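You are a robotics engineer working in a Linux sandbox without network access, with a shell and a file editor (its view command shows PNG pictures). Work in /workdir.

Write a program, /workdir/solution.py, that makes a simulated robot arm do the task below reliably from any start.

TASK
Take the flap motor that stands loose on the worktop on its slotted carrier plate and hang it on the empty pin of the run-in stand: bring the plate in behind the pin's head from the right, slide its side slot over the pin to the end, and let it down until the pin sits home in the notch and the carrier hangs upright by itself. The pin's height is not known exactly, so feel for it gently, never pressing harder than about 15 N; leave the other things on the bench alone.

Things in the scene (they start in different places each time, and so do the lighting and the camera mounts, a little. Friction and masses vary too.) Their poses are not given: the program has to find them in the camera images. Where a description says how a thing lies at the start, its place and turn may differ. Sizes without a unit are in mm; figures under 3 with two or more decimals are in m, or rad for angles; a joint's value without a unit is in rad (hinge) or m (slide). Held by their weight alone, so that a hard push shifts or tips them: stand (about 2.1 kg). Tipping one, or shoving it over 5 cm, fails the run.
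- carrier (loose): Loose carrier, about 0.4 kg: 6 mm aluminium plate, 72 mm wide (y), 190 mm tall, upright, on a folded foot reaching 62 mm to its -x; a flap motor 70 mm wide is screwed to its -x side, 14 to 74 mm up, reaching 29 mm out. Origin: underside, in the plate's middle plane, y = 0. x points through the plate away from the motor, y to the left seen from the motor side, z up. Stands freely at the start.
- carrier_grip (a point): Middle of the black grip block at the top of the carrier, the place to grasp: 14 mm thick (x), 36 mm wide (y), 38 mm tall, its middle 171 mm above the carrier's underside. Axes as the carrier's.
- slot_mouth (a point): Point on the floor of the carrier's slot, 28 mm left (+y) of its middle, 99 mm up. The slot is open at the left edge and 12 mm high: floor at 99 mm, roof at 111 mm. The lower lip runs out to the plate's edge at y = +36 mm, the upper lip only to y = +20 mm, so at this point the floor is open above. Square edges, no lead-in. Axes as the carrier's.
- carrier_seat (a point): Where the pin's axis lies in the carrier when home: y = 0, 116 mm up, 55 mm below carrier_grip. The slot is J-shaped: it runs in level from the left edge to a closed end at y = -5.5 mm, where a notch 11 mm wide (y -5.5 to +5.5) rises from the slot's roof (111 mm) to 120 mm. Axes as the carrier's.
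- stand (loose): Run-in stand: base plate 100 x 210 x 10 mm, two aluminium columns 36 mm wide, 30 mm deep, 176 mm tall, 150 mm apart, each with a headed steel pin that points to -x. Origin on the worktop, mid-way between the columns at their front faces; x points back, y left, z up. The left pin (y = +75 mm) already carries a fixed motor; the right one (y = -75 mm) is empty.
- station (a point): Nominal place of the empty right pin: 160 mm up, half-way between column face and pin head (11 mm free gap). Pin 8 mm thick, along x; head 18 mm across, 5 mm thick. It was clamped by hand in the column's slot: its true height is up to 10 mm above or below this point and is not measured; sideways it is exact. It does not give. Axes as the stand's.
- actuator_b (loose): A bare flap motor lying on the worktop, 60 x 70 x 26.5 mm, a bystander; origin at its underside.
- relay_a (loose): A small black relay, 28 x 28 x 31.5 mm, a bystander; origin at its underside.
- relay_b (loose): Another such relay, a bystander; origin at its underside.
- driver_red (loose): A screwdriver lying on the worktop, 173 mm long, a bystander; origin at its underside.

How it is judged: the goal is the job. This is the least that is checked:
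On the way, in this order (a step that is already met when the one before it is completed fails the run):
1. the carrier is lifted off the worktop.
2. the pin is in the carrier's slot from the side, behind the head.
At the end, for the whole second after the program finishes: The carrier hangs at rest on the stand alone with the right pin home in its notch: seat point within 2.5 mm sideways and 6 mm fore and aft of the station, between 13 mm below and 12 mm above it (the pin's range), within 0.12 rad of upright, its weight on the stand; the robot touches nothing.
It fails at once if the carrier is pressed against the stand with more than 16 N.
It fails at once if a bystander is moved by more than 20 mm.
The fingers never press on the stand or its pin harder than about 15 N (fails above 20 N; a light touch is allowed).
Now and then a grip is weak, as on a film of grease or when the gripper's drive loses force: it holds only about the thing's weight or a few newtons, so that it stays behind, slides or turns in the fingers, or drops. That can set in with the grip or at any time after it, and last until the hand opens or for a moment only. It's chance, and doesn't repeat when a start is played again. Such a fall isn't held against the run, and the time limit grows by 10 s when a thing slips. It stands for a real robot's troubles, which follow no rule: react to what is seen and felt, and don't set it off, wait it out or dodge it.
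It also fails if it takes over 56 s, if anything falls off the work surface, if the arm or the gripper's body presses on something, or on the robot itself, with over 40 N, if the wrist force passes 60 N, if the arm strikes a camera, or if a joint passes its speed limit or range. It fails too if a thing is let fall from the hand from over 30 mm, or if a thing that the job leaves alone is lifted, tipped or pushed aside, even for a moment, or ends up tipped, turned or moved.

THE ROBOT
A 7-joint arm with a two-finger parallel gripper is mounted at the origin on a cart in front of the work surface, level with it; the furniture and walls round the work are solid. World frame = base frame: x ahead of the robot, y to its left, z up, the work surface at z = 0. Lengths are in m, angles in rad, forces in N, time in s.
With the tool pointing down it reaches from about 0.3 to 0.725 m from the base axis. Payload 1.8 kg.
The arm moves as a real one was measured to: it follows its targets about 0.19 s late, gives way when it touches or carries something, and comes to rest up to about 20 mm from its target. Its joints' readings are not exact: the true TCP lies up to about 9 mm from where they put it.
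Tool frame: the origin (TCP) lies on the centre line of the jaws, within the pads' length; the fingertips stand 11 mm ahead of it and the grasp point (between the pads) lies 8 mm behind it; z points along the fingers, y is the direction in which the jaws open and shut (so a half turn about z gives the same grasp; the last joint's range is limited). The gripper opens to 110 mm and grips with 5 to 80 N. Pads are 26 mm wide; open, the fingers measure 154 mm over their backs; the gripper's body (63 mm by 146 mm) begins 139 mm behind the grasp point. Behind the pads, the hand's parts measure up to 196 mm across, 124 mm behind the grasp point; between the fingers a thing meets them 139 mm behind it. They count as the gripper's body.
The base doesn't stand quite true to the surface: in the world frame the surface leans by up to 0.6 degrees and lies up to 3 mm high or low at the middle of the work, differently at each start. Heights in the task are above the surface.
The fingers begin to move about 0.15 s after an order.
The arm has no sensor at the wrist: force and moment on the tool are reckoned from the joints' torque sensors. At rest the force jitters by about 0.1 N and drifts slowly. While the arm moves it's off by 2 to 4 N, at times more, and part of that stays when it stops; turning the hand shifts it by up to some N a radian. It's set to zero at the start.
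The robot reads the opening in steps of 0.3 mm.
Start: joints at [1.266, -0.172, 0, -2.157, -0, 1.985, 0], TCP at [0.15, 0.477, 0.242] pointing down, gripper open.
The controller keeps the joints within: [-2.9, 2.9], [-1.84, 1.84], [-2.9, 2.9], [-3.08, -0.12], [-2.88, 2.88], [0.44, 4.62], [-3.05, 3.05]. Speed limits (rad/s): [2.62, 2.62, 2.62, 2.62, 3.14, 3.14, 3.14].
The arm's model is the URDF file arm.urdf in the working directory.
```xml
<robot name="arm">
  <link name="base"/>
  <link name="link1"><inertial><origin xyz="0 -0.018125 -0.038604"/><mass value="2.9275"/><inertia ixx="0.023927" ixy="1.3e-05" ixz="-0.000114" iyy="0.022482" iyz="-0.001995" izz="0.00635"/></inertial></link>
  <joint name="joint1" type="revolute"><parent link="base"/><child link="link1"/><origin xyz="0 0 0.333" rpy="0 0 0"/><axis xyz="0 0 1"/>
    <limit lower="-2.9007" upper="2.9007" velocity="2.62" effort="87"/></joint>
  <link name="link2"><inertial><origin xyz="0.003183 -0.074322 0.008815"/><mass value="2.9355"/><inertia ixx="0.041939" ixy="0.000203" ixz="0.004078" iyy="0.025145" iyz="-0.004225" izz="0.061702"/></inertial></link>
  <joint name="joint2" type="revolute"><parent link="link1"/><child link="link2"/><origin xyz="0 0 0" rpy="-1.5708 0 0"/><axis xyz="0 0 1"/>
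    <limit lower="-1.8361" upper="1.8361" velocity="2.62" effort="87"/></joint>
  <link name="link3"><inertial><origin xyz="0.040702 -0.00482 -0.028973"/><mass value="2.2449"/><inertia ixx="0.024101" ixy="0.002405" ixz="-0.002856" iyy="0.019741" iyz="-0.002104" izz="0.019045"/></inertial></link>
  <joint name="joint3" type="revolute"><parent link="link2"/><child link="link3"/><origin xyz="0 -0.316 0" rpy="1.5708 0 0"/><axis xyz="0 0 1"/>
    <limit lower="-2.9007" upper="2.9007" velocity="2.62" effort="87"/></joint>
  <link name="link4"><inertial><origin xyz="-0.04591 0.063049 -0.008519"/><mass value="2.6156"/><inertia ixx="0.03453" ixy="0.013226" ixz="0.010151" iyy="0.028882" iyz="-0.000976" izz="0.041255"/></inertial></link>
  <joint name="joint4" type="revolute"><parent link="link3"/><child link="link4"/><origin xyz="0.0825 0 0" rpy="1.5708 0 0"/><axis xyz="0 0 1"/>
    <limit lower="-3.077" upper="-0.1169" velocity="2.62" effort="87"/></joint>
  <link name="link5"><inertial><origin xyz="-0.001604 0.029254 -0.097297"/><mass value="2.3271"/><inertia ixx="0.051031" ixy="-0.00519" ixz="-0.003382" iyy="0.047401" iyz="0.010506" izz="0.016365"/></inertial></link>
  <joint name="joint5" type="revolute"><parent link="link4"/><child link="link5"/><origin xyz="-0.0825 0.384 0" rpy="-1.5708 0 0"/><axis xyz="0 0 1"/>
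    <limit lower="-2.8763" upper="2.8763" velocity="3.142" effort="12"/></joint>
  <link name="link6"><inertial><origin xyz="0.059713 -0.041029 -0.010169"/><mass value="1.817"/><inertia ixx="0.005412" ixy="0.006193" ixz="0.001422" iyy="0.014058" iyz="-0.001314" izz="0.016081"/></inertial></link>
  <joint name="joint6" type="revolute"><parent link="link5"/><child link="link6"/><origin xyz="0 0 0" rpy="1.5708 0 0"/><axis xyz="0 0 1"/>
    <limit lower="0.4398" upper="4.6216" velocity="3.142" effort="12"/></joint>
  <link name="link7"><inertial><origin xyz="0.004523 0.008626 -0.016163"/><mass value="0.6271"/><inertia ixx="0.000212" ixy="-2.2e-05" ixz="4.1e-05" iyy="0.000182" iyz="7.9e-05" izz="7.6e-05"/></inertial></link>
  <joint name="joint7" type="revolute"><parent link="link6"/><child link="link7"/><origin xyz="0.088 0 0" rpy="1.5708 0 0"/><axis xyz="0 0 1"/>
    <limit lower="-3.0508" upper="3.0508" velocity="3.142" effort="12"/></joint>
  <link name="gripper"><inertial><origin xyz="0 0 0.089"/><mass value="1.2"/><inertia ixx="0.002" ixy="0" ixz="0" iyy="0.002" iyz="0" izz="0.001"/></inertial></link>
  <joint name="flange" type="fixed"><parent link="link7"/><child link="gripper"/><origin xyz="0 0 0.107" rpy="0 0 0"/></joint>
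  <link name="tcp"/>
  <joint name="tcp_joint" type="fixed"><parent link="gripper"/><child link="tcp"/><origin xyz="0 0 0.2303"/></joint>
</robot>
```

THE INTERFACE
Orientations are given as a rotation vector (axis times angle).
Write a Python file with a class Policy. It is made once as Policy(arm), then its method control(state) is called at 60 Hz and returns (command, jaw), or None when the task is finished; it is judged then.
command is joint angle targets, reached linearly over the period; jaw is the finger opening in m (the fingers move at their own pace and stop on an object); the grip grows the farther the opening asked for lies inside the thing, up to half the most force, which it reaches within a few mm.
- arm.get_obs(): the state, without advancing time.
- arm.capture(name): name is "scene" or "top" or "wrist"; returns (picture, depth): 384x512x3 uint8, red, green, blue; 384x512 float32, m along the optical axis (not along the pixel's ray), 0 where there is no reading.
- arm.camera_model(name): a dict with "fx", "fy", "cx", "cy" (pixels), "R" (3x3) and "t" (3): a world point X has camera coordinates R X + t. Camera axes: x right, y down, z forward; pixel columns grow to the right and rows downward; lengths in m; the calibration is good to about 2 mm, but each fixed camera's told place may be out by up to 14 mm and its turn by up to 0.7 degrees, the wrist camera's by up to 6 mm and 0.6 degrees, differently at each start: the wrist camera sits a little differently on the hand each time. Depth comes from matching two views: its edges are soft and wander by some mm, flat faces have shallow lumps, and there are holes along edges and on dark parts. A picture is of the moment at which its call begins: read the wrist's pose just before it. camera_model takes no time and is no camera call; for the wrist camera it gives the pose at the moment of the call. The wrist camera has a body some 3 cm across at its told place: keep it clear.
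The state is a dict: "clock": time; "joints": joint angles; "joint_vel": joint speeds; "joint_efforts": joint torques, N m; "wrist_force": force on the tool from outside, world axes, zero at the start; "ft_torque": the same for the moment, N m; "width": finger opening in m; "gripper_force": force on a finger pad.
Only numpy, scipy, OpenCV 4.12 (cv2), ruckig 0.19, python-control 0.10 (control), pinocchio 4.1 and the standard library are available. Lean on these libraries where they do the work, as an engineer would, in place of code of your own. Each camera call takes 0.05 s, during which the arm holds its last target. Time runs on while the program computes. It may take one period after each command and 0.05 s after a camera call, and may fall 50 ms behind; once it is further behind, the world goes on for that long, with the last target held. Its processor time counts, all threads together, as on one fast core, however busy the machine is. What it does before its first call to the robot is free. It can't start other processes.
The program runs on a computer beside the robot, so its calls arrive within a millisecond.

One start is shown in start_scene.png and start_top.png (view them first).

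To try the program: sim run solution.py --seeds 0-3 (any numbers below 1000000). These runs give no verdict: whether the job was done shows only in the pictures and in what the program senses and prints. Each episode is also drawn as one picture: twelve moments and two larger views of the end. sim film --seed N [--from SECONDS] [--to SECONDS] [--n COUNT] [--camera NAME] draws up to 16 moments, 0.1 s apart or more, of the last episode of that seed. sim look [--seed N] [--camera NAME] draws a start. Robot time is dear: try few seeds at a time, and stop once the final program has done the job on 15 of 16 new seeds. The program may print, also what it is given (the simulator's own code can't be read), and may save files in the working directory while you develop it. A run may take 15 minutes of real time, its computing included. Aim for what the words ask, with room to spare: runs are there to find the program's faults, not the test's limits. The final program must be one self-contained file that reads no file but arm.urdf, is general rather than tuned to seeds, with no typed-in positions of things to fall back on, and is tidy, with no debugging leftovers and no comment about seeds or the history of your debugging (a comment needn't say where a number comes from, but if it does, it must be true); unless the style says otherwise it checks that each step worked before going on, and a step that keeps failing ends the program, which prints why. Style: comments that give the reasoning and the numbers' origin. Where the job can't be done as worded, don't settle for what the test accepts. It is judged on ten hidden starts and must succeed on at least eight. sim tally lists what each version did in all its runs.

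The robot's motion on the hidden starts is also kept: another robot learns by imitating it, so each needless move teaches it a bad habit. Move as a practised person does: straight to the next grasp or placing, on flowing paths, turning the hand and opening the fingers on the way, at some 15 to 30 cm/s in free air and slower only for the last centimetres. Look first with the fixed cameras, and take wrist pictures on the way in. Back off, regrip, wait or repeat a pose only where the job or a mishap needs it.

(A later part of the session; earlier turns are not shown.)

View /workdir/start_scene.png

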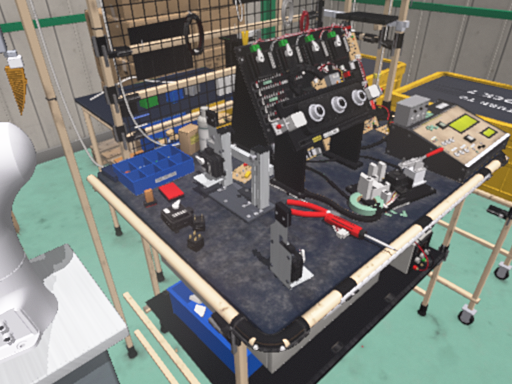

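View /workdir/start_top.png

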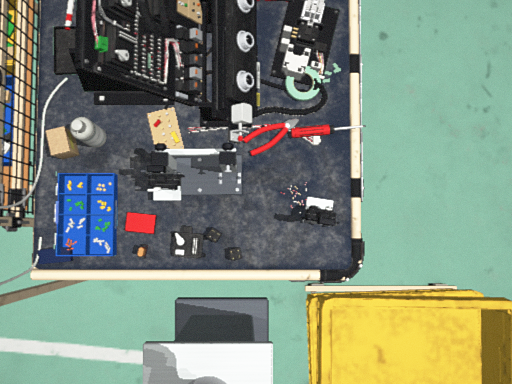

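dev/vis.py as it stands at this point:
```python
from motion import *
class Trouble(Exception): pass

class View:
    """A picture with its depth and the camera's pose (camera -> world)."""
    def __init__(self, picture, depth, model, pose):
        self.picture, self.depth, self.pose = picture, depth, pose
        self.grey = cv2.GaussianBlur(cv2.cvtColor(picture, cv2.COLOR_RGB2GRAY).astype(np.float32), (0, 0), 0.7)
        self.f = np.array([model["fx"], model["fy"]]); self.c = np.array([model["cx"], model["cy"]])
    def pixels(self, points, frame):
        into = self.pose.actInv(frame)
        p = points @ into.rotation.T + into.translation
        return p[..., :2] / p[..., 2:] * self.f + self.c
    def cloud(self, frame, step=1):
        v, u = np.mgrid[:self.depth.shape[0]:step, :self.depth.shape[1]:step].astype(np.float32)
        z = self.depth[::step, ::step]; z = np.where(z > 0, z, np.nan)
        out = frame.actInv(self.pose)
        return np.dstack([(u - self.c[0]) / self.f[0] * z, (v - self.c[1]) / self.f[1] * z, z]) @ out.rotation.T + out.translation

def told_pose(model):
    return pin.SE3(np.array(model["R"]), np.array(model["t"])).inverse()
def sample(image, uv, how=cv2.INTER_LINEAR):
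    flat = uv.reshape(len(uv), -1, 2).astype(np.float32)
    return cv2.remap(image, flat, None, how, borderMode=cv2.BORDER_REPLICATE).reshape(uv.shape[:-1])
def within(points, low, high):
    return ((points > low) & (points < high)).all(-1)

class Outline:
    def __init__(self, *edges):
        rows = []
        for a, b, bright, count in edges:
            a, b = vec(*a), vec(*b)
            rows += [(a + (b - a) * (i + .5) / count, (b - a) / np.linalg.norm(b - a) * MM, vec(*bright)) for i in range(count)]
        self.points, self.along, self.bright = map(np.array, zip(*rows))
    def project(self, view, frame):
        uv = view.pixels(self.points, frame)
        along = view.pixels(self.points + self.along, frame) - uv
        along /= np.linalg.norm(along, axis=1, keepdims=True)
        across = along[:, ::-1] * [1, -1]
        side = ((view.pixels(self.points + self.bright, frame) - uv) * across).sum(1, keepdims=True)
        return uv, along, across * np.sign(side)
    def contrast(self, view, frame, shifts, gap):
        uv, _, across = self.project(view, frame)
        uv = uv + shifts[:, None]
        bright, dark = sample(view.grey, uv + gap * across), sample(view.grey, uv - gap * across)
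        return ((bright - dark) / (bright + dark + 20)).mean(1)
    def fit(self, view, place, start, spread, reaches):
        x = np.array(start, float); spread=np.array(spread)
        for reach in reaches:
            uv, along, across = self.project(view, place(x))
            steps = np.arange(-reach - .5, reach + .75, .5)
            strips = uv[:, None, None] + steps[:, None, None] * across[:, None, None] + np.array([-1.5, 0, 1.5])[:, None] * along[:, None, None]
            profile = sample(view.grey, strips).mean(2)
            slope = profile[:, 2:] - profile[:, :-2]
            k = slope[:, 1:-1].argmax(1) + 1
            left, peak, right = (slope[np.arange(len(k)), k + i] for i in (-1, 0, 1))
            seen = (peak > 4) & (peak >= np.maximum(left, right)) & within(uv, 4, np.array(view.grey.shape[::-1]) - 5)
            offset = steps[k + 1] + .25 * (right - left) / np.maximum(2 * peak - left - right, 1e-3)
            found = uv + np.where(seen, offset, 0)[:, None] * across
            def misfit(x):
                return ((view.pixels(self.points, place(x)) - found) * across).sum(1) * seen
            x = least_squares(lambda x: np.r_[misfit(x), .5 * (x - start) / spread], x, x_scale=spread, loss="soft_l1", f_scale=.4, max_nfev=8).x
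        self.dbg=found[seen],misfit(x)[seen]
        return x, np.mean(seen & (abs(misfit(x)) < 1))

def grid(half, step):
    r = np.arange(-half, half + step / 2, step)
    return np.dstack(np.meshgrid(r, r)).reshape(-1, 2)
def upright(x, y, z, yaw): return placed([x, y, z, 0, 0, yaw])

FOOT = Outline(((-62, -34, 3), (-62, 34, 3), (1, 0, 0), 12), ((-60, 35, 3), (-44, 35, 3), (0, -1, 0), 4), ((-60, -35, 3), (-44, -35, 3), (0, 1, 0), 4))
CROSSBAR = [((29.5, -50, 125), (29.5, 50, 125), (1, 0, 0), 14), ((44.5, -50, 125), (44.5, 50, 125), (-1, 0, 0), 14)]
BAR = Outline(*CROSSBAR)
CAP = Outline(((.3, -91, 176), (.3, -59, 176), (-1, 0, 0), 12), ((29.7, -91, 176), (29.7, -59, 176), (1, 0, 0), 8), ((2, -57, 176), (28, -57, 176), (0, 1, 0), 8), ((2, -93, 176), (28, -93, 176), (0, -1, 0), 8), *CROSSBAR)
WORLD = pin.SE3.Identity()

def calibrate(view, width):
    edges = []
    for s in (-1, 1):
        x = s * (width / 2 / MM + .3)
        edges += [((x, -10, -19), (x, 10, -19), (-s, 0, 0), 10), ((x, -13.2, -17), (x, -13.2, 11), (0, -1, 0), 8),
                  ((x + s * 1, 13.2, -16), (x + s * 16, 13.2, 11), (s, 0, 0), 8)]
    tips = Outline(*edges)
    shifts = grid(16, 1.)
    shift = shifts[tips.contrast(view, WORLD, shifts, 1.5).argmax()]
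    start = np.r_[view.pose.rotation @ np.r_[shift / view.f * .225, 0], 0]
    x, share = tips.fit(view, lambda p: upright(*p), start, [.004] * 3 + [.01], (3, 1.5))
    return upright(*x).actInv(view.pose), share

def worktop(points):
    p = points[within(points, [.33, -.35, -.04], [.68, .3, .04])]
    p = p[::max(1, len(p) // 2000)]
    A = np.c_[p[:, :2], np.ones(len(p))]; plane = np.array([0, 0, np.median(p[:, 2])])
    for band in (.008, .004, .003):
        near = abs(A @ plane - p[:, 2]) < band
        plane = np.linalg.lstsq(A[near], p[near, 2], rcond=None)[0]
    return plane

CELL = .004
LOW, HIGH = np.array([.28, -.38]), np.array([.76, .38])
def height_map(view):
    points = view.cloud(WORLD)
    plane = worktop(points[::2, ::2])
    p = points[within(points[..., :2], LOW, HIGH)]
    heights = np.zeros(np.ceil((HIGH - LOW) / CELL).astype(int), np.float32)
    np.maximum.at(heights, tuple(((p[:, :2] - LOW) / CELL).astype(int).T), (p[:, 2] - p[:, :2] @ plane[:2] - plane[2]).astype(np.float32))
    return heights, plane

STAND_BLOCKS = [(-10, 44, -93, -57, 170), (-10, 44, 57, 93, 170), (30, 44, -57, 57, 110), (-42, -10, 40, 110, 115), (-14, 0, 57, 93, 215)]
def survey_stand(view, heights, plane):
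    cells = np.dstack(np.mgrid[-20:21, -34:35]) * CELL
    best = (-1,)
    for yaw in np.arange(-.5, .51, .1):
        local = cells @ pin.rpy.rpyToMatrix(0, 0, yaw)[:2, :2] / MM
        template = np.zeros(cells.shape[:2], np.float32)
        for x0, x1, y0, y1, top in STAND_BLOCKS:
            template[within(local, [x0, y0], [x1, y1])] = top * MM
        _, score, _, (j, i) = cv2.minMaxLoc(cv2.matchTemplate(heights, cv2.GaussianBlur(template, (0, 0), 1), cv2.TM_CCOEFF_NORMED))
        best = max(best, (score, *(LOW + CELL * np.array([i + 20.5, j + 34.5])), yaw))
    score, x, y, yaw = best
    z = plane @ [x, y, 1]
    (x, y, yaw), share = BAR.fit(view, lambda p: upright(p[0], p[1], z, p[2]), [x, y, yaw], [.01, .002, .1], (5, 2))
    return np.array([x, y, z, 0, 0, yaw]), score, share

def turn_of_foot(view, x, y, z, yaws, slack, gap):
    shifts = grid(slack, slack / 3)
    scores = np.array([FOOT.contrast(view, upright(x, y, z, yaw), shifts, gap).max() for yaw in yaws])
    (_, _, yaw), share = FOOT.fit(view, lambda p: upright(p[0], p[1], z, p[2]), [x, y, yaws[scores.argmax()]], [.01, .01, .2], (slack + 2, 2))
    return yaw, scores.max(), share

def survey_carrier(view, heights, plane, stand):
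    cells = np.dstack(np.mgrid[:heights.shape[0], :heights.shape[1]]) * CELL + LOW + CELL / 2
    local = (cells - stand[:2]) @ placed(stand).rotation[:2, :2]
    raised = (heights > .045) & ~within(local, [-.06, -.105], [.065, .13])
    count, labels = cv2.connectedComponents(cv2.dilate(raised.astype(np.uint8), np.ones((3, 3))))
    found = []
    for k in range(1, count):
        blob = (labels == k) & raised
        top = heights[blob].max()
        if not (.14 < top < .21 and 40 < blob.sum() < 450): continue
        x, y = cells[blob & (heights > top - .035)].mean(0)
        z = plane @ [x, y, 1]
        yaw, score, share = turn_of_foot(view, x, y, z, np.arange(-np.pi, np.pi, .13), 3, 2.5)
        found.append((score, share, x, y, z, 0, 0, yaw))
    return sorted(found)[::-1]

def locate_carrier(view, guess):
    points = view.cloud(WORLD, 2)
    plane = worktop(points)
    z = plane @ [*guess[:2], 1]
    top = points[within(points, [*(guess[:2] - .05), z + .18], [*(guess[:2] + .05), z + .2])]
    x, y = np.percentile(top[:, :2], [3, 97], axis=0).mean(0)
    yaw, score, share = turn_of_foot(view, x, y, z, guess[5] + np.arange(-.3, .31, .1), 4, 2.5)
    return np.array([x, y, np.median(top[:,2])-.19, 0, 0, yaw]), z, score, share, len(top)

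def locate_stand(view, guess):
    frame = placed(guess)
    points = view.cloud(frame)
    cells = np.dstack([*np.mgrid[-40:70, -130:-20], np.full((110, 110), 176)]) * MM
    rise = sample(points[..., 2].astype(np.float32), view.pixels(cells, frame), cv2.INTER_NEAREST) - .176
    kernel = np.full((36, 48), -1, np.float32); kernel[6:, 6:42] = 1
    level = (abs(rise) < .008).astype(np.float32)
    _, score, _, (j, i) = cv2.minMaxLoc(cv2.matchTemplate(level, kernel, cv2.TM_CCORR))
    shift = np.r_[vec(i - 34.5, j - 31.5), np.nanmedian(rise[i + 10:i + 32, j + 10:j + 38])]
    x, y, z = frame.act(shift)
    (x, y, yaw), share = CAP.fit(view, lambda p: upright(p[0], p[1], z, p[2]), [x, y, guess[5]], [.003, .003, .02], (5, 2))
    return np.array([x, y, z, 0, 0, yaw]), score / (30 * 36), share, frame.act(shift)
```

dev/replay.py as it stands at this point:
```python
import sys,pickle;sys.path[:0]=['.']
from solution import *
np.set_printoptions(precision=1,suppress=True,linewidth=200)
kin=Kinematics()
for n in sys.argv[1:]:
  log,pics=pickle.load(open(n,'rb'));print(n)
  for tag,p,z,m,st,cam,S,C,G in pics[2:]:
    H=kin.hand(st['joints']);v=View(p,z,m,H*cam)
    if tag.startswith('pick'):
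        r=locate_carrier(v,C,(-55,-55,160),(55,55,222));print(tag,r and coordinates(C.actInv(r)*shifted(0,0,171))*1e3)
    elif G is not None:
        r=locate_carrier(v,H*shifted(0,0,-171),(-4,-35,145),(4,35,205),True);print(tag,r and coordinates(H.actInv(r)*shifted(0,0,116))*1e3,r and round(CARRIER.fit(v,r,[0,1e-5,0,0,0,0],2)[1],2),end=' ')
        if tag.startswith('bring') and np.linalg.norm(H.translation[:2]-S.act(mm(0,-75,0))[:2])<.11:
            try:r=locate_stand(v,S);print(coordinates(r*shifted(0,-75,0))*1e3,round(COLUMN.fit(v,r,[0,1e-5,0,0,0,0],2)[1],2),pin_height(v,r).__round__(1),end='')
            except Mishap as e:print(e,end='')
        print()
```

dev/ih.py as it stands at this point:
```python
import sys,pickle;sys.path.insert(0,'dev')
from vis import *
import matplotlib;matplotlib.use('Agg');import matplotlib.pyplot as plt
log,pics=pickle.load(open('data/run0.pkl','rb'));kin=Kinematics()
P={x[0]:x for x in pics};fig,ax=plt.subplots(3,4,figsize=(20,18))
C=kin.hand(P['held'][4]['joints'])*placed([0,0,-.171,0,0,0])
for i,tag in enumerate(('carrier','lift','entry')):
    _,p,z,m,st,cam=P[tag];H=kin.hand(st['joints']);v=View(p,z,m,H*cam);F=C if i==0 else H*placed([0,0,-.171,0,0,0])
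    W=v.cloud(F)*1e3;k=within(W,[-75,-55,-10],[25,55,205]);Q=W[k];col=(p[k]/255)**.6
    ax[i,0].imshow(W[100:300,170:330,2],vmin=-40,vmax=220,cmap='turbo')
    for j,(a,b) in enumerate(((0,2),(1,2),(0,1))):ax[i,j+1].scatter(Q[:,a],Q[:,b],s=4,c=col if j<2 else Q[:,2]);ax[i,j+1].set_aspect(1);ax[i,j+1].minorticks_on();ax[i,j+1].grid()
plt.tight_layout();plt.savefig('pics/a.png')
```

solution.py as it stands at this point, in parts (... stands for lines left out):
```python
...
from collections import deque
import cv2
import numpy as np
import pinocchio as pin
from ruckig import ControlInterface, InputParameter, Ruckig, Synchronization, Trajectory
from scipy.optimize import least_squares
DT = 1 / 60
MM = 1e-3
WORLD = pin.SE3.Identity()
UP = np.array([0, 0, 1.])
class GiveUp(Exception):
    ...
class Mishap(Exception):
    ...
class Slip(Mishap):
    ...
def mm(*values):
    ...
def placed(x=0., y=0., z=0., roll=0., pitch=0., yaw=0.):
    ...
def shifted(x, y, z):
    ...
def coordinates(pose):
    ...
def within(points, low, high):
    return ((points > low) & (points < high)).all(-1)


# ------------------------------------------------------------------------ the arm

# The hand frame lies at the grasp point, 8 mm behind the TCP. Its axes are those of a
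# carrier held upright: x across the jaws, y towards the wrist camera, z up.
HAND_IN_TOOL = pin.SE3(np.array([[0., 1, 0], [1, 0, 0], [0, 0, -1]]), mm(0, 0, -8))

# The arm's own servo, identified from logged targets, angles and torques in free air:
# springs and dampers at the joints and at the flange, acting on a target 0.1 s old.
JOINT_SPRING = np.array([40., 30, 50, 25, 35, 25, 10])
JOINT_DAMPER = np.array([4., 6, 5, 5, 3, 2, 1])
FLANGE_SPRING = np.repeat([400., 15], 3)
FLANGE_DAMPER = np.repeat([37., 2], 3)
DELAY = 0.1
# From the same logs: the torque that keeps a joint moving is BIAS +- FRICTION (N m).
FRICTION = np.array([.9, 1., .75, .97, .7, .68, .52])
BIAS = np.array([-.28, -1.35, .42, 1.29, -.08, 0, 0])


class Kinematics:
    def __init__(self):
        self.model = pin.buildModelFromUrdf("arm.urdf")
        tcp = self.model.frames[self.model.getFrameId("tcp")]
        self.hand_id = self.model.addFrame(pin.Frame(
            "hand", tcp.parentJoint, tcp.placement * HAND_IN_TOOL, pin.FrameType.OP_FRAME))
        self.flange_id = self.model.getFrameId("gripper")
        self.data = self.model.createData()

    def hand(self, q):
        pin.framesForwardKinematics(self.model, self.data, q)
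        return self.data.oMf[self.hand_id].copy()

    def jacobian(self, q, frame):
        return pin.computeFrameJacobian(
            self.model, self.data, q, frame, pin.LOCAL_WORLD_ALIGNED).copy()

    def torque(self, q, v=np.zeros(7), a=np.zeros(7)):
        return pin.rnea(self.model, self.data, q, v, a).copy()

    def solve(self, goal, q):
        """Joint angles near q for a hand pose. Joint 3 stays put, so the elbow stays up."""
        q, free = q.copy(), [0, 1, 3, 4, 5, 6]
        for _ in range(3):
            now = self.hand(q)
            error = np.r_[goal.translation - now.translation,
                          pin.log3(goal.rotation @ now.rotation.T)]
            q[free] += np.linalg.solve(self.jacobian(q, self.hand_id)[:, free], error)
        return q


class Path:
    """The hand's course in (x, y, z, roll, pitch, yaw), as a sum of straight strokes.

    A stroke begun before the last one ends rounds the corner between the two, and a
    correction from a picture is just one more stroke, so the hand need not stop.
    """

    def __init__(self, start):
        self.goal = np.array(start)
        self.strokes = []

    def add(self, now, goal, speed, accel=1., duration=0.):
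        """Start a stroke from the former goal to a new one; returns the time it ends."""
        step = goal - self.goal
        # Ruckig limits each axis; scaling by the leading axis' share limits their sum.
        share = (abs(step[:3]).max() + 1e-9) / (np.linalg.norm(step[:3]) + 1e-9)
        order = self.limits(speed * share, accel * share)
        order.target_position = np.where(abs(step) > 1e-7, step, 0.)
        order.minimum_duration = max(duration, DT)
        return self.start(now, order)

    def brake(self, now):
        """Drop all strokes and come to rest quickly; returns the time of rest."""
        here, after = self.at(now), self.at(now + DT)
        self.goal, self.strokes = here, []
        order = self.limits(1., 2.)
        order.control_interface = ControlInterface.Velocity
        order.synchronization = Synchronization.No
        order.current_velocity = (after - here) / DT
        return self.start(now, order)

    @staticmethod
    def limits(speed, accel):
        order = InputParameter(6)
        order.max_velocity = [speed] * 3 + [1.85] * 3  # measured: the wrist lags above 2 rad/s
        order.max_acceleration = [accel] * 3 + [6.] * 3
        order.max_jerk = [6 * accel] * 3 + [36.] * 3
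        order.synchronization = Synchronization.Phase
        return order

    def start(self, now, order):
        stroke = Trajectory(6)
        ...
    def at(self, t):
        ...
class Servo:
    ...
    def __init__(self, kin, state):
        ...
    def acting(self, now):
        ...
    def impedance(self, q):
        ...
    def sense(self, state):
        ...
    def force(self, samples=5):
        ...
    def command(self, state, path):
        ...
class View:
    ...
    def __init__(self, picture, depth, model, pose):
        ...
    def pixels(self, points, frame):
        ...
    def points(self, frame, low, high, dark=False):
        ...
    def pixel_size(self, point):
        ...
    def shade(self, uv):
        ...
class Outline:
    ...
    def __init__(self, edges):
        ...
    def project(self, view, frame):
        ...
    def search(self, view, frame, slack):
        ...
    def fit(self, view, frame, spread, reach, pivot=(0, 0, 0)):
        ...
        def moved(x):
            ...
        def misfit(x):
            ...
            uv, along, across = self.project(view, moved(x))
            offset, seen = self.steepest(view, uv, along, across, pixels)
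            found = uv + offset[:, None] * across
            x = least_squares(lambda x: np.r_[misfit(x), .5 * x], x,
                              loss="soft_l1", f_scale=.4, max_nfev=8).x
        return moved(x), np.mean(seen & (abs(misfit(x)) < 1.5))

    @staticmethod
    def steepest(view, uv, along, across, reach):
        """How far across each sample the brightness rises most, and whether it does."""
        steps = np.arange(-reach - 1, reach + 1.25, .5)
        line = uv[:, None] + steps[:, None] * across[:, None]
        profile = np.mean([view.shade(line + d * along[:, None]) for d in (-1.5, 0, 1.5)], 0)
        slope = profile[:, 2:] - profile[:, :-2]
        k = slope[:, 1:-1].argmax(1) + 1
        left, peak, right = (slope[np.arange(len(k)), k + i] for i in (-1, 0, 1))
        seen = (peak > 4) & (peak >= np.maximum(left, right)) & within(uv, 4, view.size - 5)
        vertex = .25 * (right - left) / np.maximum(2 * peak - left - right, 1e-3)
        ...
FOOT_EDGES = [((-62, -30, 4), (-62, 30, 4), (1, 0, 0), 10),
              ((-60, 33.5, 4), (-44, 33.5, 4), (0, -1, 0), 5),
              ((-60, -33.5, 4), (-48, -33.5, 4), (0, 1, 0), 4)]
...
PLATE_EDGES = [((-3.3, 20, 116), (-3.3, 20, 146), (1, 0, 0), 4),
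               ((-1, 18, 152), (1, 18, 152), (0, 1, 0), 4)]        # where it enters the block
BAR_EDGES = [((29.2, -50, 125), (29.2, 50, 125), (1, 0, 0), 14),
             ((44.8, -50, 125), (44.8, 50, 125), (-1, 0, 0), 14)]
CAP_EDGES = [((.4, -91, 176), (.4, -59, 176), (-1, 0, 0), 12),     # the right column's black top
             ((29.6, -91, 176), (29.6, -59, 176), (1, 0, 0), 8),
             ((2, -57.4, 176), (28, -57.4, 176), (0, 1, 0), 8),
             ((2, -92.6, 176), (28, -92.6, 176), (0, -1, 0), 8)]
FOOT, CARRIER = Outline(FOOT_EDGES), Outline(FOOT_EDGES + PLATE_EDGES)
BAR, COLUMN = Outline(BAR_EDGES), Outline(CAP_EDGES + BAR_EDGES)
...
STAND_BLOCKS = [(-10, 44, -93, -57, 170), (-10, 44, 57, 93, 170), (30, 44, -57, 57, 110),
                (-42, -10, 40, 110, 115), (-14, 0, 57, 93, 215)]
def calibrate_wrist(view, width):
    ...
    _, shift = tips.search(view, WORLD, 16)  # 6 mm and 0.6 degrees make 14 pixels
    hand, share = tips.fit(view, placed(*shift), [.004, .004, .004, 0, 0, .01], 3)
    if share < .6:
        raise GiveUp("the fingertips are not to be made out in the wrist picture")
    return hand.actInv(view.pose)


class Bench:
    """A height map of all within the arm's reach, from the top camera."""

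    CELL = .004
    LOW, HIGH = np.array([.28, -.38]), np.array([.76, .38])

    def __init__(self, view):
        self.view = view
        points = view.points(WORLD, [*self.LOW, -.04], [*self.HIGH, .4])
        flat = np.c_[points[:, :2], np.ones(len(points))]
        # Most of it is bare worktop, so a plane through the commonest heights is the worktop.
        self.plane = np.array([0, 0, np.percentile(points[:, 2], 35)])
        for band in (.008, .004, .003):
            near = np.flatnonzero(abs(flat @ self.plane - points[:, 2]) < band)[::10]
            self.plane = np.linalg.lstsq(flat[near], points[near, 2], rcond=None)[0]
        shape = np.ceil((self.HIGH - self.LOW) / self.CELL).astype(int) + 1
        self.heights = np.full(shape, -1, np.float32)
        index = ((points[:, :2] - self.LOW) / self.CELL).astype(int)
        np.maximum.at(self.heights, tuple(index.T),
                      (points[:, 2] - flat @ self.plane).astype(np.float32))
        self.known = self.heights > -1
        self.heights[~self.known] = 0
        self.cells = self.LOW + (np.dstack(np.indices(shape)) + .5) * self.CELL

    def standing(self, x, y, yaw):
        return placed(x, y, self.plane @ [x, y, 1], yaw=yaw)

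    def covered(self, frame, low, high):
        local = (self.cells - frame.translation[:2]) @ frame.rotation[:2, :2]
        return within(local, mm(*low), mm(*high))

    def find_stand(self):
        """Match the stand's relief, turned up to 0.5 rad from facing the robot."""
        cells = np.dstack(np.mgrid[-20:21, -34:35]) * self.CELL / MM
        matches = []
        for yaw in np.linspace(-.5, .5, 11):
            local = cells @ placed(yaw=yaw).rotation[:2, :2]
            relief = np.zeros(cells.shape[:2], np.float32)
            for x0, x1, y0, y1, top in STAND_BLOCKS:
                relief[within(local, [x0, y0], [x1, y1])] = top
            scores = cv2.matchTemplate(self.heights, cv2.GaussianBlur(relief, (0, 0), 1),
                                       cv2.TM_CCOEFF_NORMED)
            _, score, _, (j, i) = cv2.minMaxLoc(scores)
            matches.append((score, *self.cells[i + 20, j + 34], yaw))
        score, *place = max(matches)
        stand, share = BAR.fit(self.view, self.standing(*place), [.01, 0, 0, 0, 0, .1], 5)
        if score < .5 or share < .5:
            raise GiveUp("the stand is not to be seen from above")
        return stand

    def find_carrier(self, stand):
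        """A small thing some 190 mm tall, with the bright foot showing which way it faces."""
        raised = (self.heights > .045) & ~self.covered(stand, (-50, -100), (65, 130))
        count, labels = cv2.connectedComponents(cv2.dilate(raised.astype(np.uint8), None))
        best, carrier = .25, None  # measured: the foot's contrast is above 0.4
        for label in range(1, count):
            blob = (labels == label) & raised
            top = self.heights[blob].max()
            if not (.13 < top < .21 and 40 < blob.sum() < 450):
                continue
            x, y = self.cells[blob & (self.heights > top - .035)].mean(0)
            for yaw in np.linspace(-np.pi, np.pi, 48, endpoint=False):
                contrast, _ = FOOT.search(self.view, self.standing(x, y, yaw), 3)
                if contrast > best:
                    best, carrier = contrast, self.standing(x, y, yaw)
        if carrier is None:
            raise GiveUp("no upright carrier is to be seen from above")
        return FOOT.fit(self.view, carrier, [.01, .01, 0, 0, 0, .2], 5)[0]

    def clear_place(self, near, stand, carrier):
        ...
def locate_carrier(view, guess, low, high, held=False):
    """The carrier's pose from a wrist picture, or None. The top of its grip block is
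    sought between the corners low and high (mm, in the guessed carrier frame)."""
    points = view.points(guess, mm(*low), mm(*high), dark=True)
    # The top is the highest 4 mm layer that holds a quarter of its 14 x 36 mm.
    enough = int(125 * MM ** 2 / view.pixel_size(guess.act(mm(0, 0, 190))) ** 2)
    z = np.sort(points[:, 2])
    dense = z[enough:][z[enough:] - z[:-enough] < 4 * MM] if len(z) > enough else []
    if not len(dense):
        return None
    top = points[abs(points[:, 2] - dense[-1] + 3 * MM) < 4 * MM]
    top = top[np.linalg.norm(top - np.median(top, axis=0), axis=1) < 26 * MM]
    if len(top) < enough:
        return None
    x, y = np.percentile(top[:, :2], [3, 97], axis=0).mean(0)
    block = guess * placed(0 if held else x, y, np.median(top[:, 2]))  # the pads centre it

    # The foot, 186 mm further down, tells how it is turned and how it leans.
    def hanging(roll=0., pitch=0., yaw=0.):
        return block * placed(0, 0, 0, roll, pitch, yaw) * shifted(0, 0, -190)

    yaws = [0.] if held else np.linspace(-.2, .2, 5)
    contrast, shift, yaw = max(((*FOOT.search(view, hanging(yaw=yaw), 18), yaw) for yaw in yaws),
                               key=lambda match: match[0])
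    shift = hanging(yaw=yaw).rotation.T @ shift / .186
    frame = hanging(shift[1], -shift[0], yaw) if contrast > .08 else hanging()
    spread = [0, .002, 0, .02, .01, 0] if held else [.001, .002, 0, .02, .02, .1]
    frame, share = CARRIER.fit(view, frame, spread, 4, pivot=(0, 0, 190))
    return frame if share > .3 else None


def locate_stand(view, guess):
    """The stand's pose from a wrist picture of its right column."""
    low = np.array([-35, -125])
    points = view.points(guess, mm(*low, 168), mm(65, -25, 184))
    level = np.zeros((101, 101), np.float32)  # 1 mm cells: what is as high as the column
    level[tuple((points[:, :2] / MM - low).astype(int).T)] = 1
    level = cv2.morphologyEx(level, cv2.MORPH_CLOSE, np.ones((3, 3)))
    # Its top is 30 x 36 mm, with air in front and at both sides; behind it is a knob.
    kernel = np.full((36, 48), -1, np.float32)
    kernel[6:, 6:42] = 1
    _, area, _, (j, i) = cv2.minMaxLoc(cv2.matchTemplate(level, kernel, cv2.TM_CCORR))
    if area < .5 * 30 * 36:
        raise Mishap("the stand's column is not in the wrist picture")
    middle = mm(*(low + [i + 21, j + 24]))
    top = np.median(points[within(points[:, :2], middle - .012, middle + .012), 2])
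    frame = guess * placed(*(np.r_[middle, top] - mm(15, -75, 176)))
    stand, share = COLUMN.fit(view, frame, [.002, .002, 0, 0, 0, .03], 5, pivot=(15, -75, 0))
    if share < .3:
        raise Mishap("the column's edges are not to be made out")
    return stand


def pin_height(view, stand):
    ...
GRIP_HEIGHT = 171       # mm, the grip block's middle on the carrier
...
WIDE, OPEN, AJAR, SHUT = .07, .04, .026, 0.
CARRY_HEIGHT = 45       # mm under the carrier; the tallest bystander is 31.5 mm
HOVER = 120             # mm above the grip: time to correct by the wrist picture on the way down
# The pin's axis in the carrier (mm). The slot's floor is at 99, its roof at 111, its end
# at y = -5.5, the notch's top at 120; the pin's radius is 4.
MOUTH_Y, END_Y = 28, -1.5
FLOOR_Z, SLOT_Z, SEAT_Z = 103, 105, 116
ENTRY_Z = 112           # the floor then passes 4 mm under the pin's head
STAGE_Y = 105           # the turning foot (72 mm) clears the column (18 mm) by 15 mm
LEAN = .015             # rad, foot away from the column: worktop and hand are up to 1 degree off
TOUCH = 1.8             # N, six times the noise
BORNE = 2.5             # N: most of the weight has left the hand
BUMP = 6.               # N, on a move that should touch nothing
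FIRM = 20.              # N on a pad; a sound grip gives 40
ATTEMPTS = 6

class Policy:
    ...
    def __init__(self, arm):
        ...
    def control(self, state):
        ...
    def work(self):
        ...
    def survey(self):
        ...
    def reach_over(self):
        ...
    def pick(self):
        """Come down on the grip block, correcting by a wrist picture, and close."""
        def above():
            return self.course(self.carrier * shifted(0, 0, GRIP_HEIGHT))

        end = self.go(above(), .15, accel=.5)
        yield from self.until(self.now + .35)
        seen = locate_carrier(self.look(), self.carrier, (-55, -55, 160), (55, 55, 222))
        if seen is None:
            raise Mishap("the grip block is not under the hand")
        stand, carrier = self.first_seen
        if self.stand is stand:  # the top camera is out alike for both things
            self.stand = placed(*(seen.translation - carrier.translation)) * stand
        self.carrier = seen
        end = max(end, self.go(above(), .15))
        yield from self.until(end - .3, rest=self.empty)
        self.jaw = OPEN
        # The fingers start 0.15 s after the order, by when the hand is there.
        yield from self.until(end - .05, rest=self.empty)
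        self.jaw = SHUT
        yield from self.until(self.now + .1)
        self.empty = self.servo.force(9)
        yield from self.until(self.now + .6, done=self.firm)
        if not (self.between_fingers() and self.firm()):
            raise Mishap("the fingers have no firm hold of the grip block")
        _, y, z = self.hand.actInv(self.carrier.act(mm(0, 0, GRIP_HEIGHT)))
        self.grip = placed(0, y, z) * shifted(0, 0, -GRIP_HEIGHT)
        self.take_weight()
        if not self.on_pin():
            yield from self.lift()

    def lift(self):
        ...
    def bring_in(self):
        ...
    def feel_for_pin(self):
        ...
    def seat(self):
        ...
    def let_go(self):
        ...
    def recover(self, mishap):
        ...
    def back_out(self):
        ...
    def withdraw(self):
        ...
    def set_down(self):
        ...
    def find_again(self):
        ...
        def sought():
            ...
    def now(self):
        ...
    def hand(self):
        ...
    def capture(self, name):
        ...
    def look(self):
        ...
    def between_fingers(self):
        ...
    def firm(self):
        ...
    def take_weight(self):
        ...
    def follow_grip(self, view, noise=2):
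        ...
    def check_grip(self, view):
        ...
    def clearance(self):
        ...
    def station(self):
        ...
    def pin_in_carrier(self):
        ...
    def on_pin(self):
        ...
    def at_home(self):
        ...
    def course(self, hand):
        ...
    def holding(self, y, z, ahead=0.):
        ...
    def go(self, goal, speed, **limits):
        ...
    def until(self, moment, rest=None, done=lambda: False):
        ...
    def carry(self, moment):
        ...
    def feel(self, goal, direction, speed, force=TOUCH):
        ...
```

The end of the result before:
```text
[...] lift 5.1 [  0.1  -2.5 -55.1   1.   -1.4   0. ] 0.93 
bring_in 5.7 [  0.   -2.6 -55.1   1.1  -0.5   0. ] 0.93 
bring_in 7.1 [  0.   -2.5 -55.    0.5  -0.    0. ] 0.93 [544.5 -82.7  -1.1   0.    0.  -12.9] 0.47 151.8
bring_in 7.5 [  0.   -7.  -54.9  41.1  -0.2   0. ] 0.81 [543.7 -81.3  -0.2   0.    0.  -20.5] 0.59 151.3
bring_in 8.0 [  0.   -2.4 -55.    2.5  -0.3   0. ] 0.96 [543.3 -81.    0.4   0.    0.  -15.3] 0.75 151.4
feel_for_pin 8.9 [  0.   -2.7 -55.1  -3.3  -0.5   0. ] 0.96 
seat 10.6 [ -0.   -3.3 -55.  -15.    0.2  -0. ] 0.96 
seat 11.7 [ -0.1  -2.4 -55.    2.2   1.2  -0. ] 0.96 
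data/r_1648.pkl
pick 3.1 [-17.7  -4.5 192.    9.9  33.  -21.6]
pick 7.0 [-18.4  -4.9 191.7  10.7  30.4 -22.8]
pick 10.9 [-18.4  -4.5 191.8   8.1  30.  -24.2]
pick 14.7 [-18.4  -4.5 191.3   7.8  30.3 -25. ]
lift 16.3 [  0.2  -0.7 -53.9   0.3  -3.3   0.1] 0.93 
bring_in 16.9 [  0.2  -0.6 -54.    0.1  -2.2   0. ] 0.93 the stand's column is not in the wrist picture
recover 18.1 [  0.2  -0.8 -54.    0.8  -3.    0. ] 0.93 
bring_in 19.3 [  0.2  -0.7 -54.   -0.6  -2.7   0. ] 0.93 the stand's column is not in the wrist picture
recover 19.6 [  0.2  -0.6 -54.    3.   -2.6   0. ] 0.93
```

```bash
cd /workdir; cat > /tmp/h.py <<'E'
s=open('solution.py').read()
def R(a,b):
    global s
    assert s.count(a)==1,(s.count(a),a)
    s=s.replace(a,b)
def between(a,b,new):
    global s
    i=s.index(a);j=s.index(b,i);s=s[:i]+new+s[j:]
def save(): open('solution.py','w').write(s)
E
cat /tmp/h.py - > /tmp/ed.py <<'E'
R('''class Bench:''','''def worktop(points):
    """The plane z = a x + b y + c through the commonest heights: most is bare worktop."""
    points = points[::len(points) // 3000 + 1]
    flat = np.c_[points[:, :2], np.ones(len(points))]
    plane = np.array([0, 0, np.percentile(points[:, 2], 35)])
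    for band in (.008, .004, .003, .002):
        near = abs(flat @ plane - points[:, 2]) < band
        plane = np.linalg.lstsq(flat[near], points[near, 2], rcond=None)[0]
    return plane


class Bench:''')
between("        flat = np.c_[points[:, :2], np.ones(len(points))]\n        # Most","        shape =","        self.plane = worktop(points)\n")
R('''        np.maximum.at(self.heights, tuple(index.T),
                      (points[:, 2] - flat @ self.plane).astype(np.float32))''','''        above = points[:, 2] - points[:, :2] @ self.plane[:2] - self.plane[2]
        np.maximum.at(self.heights, tuple(index.T), above.astype(np.float32))''')
R('''    def covered(''','''    @staticmethod
    def grounded(pose):
        """The worktop is known to lie near z = 0, better than this camera can tell."""
        return placed(z=-pose.translation[2]) * pose

    def covered(''')
R('''seen from above")
        return stand''','''seen from above")
        return self.grounded(stand)''')
R("return FOOT.fit(self.view, carrier, [.01, .01, 0, 0, 0, .2], 5)[0]","return self.grounded(FOOT.fit(self.view, carrier, [.01, .01, 0, 0, 0, .2], 5)[0])")
R("(-55, -55, 160), (55, 55, 222)","(-55, -55, 168), (55, 55, 212)")
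between("    contrast, shift, yaw = max(","def locate_stand",'''    _, shift, yaw = max(((*FOOT.search(view, hanging(yaw=yaw), 18), yaw) for yaw in yaws),
                        key=lambda match: match[0])
    shift = hanging(yaw=yaw).rotation.T @ shift / .186
    spread = [0, .002, 0, .02, .01, 0] if held else [.001, .002, 0, .02, .02, .1]
    # The search can be drawn to the edge of a shadow or of the stand's base, so it
    # must fit clearly better than the guessed attitude does.
    (kept, kept_share), (found, share) = (
        CARRIER.fit(view, frame, spread, 4, pivot=(0, 0, 190))
        for frame in (hanging(), hanging(shift[1], -shift[0], yaw)))
    if max(kept_share, share) < .3:
        return None
    return found if share > kept_share + .05 else kept


''')
R('''    low = np.array([-35, -125])
''','''    # Its upright is the worktop's, as seen: hand and camera can be tilted by over a degree.
    bench = view.points(guess, mm(-160, -230, -15), mm(110, 40, 15))
    if len(bench) < 1000:
        raise Mishap("the worktop is not in the wrist picture")
    a, b, c = worktop(bench)
    guess = guess * placed(z=c, roll=b, pitch=-a)
    low = np.array([-35, -125])
''')
R("LEAN = .015             # rad, foot away from the column: worktop and hand are up to 1 degree off","LEAN = .012             # rad, foot away from the column, so that it cannot catch there first")
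save()
E
python3 /tmp/ed.py; sed -i 's/pin_height(v,r).__round__(1),end/pin_height(v,r).__round__(1),round(time.process_time()-t0,3),end/; s/^import sys,pickle/import sys,pickle,time/; s/v=View(p,z,m,H\*cam)/t0=time.process_time();v=View(p,z,m,H*cam)/' dev/replay.py; OMP_NUM_THREADS=1 python3 dev/replay.py data/r_1638.pkl data/r_164[07].pkl | grep -v -e seat -e feel
```

```text
data/r_1638.pkl
pick 3.4 [ 25.   17.3 181.8   2.6 -14.8 -18.6]
lift 5.0 [ -0.1   0.2 -55.6   4.    1.7   0. ] 0.93 
bring_in 5.6 [  0.    0.1 -60.1   1.1  -0.7  -0. ] 0.93 
recover 6.3 [ -0.1   0.3 -60.1   3.5   1.2   0. ] 0.93 
set_down 7.9 [ -0.6   0.  -60.1  -1.5   8.6   0. ] 0.93 
pick 8.8 [  0.9  -0.1 171.1   0.2   4.2  -3.1]
lift 9.7 [  0.1   0.7 -55.1   1.8  -1.9   0. ] 0.93 
bring_in 10.5 [  0.1   0.8 -55.1   2.1  -1.9   0. ] 0.93 [575.7   3.1   0.5 -19.1  -0.1  97.7] 0.61 155.9 0.036
bring_in 10.9 [  0.2   0.7 -55.1   0.7  -2.    0. ] 0.93 [575.6   4.3   1.2 -15.7  -3.3 103.6] 0.8 156.2 0.032
bring_in 11.4 [  0.1   0.7 -55.1   1.4  -1.8   0. ] 0.93 [574.9   4.8   1.9 -16.3  -2.7 110.8] 0.67 155.7 0.031
data/r_1640.pkl
pick 3.4 [-14.2  -0.9 159.3  -8.1   8.3 -21.6]
lift 5.0 [  0.1   0.6 -54.7  -9.4  -2.    0. ] 1.0 
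bring_in 6.2 [  0.1   0.6 -54.6  -9.4  -1.6   0. ] 1.0 [ 548.6  -84.     0.4   -7.8  -16.5 -153.5] 0.52 161.8 0.029
bring_in 6.5 [  0.1   0.6 -54.6  -9.1  -1.7   0. ] 1.0 [ 548.9  -81.3    0.8   -6.9  -17.8 -150.5] 0.72 161.9 0.028
bring_in 7.0 [  0.1   0.5 -54.7  -8.3  -1.8   0. ] 1.0 [ 548.6  -81.1    1.4   -6.1  -18.6 -145.7] 0.7 161.6 0.025
data/r_1647.pkl
pick 3.5 [ -2.7  -3.1 165.   18.   25.3 -33.8]
lift 5.1 [  0.1  -2.5 -55.1   1.   -1.4   0. ] 0.93 
bring_in 5.7 [  0.   -2.5 -55.2   1.   -0.4   0. ] 0.93 
bring_in 7.1 [  0.   -2.5 -55.1   0.4  -0.    0. ] 0.93 [547.1 -86.7  -1.2 -16.7 -15.6  -8.9] 0.52 152.2 0.027
bring_in 7.5 [  0.   -7.  -55.1  41.3  -0.1   0. ] 0.81 [546.5 -84.2  -0.4 -15.7 -16.1 -10.4] 0.66 151.7 0.03
bring_in 8.0 [  0.   -2.4 -55.    2.4  -0.3   0. ] 0.96 [546.2 -84.2   0.2 -15.3 -17.   -7.1] 0.78 151.8 0.028
```

```bash
cd /workdir; cat > dev/one.py <<'E'
import sys,pickle;sys.path[:0]=['.']
from solution import *
import matplotlib;matplotlib.use('Agg');import matplotlib.pyplot as plt
kin=Kinematics();log,pics=pickle.load(open('data/r_1647.pkl','rb'));fig,ax=plt.subplots(2,3,figsize=(18,14))
for i,k in enumerate(('bring_in 7.5','bring_in 8.0')):
    tag,p,z,m,st,cam,S,C,G=[x for x in pics if x[0]==k][0];H=kin.hand(st['joints']);v=View(p,z,m,H*cam);g=H*shifted(0,0,-171)
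    r=locate_carrier(v,g,(-4,-35,145),(4,35,205),True);ax[i,0].imshow((p/255)**.6);ax[i,0].plot(*v.pixels(CARRIER.points,r).T,'r.');ax[i,0].set_xlim(170,300);ax[i,0].set_ylim(310,130)
    ax[i,1].imshow(z,vmin=.15,vmax=.45,cmap='turbo');ax[i,1].set_xlim(170,300);ax[i,1].set_ylim(310,130)
    P=v.points(g,mm(-4,-35,145),mm(4,35,205),dark=True)*1e3;ax[i,2].plot(P[:,1],P[:,2],'.')
plt.tight_layout();plt.savefig('pics/a.png')
E
python3 dev/one.py
```

View /workdir/pics/a.png

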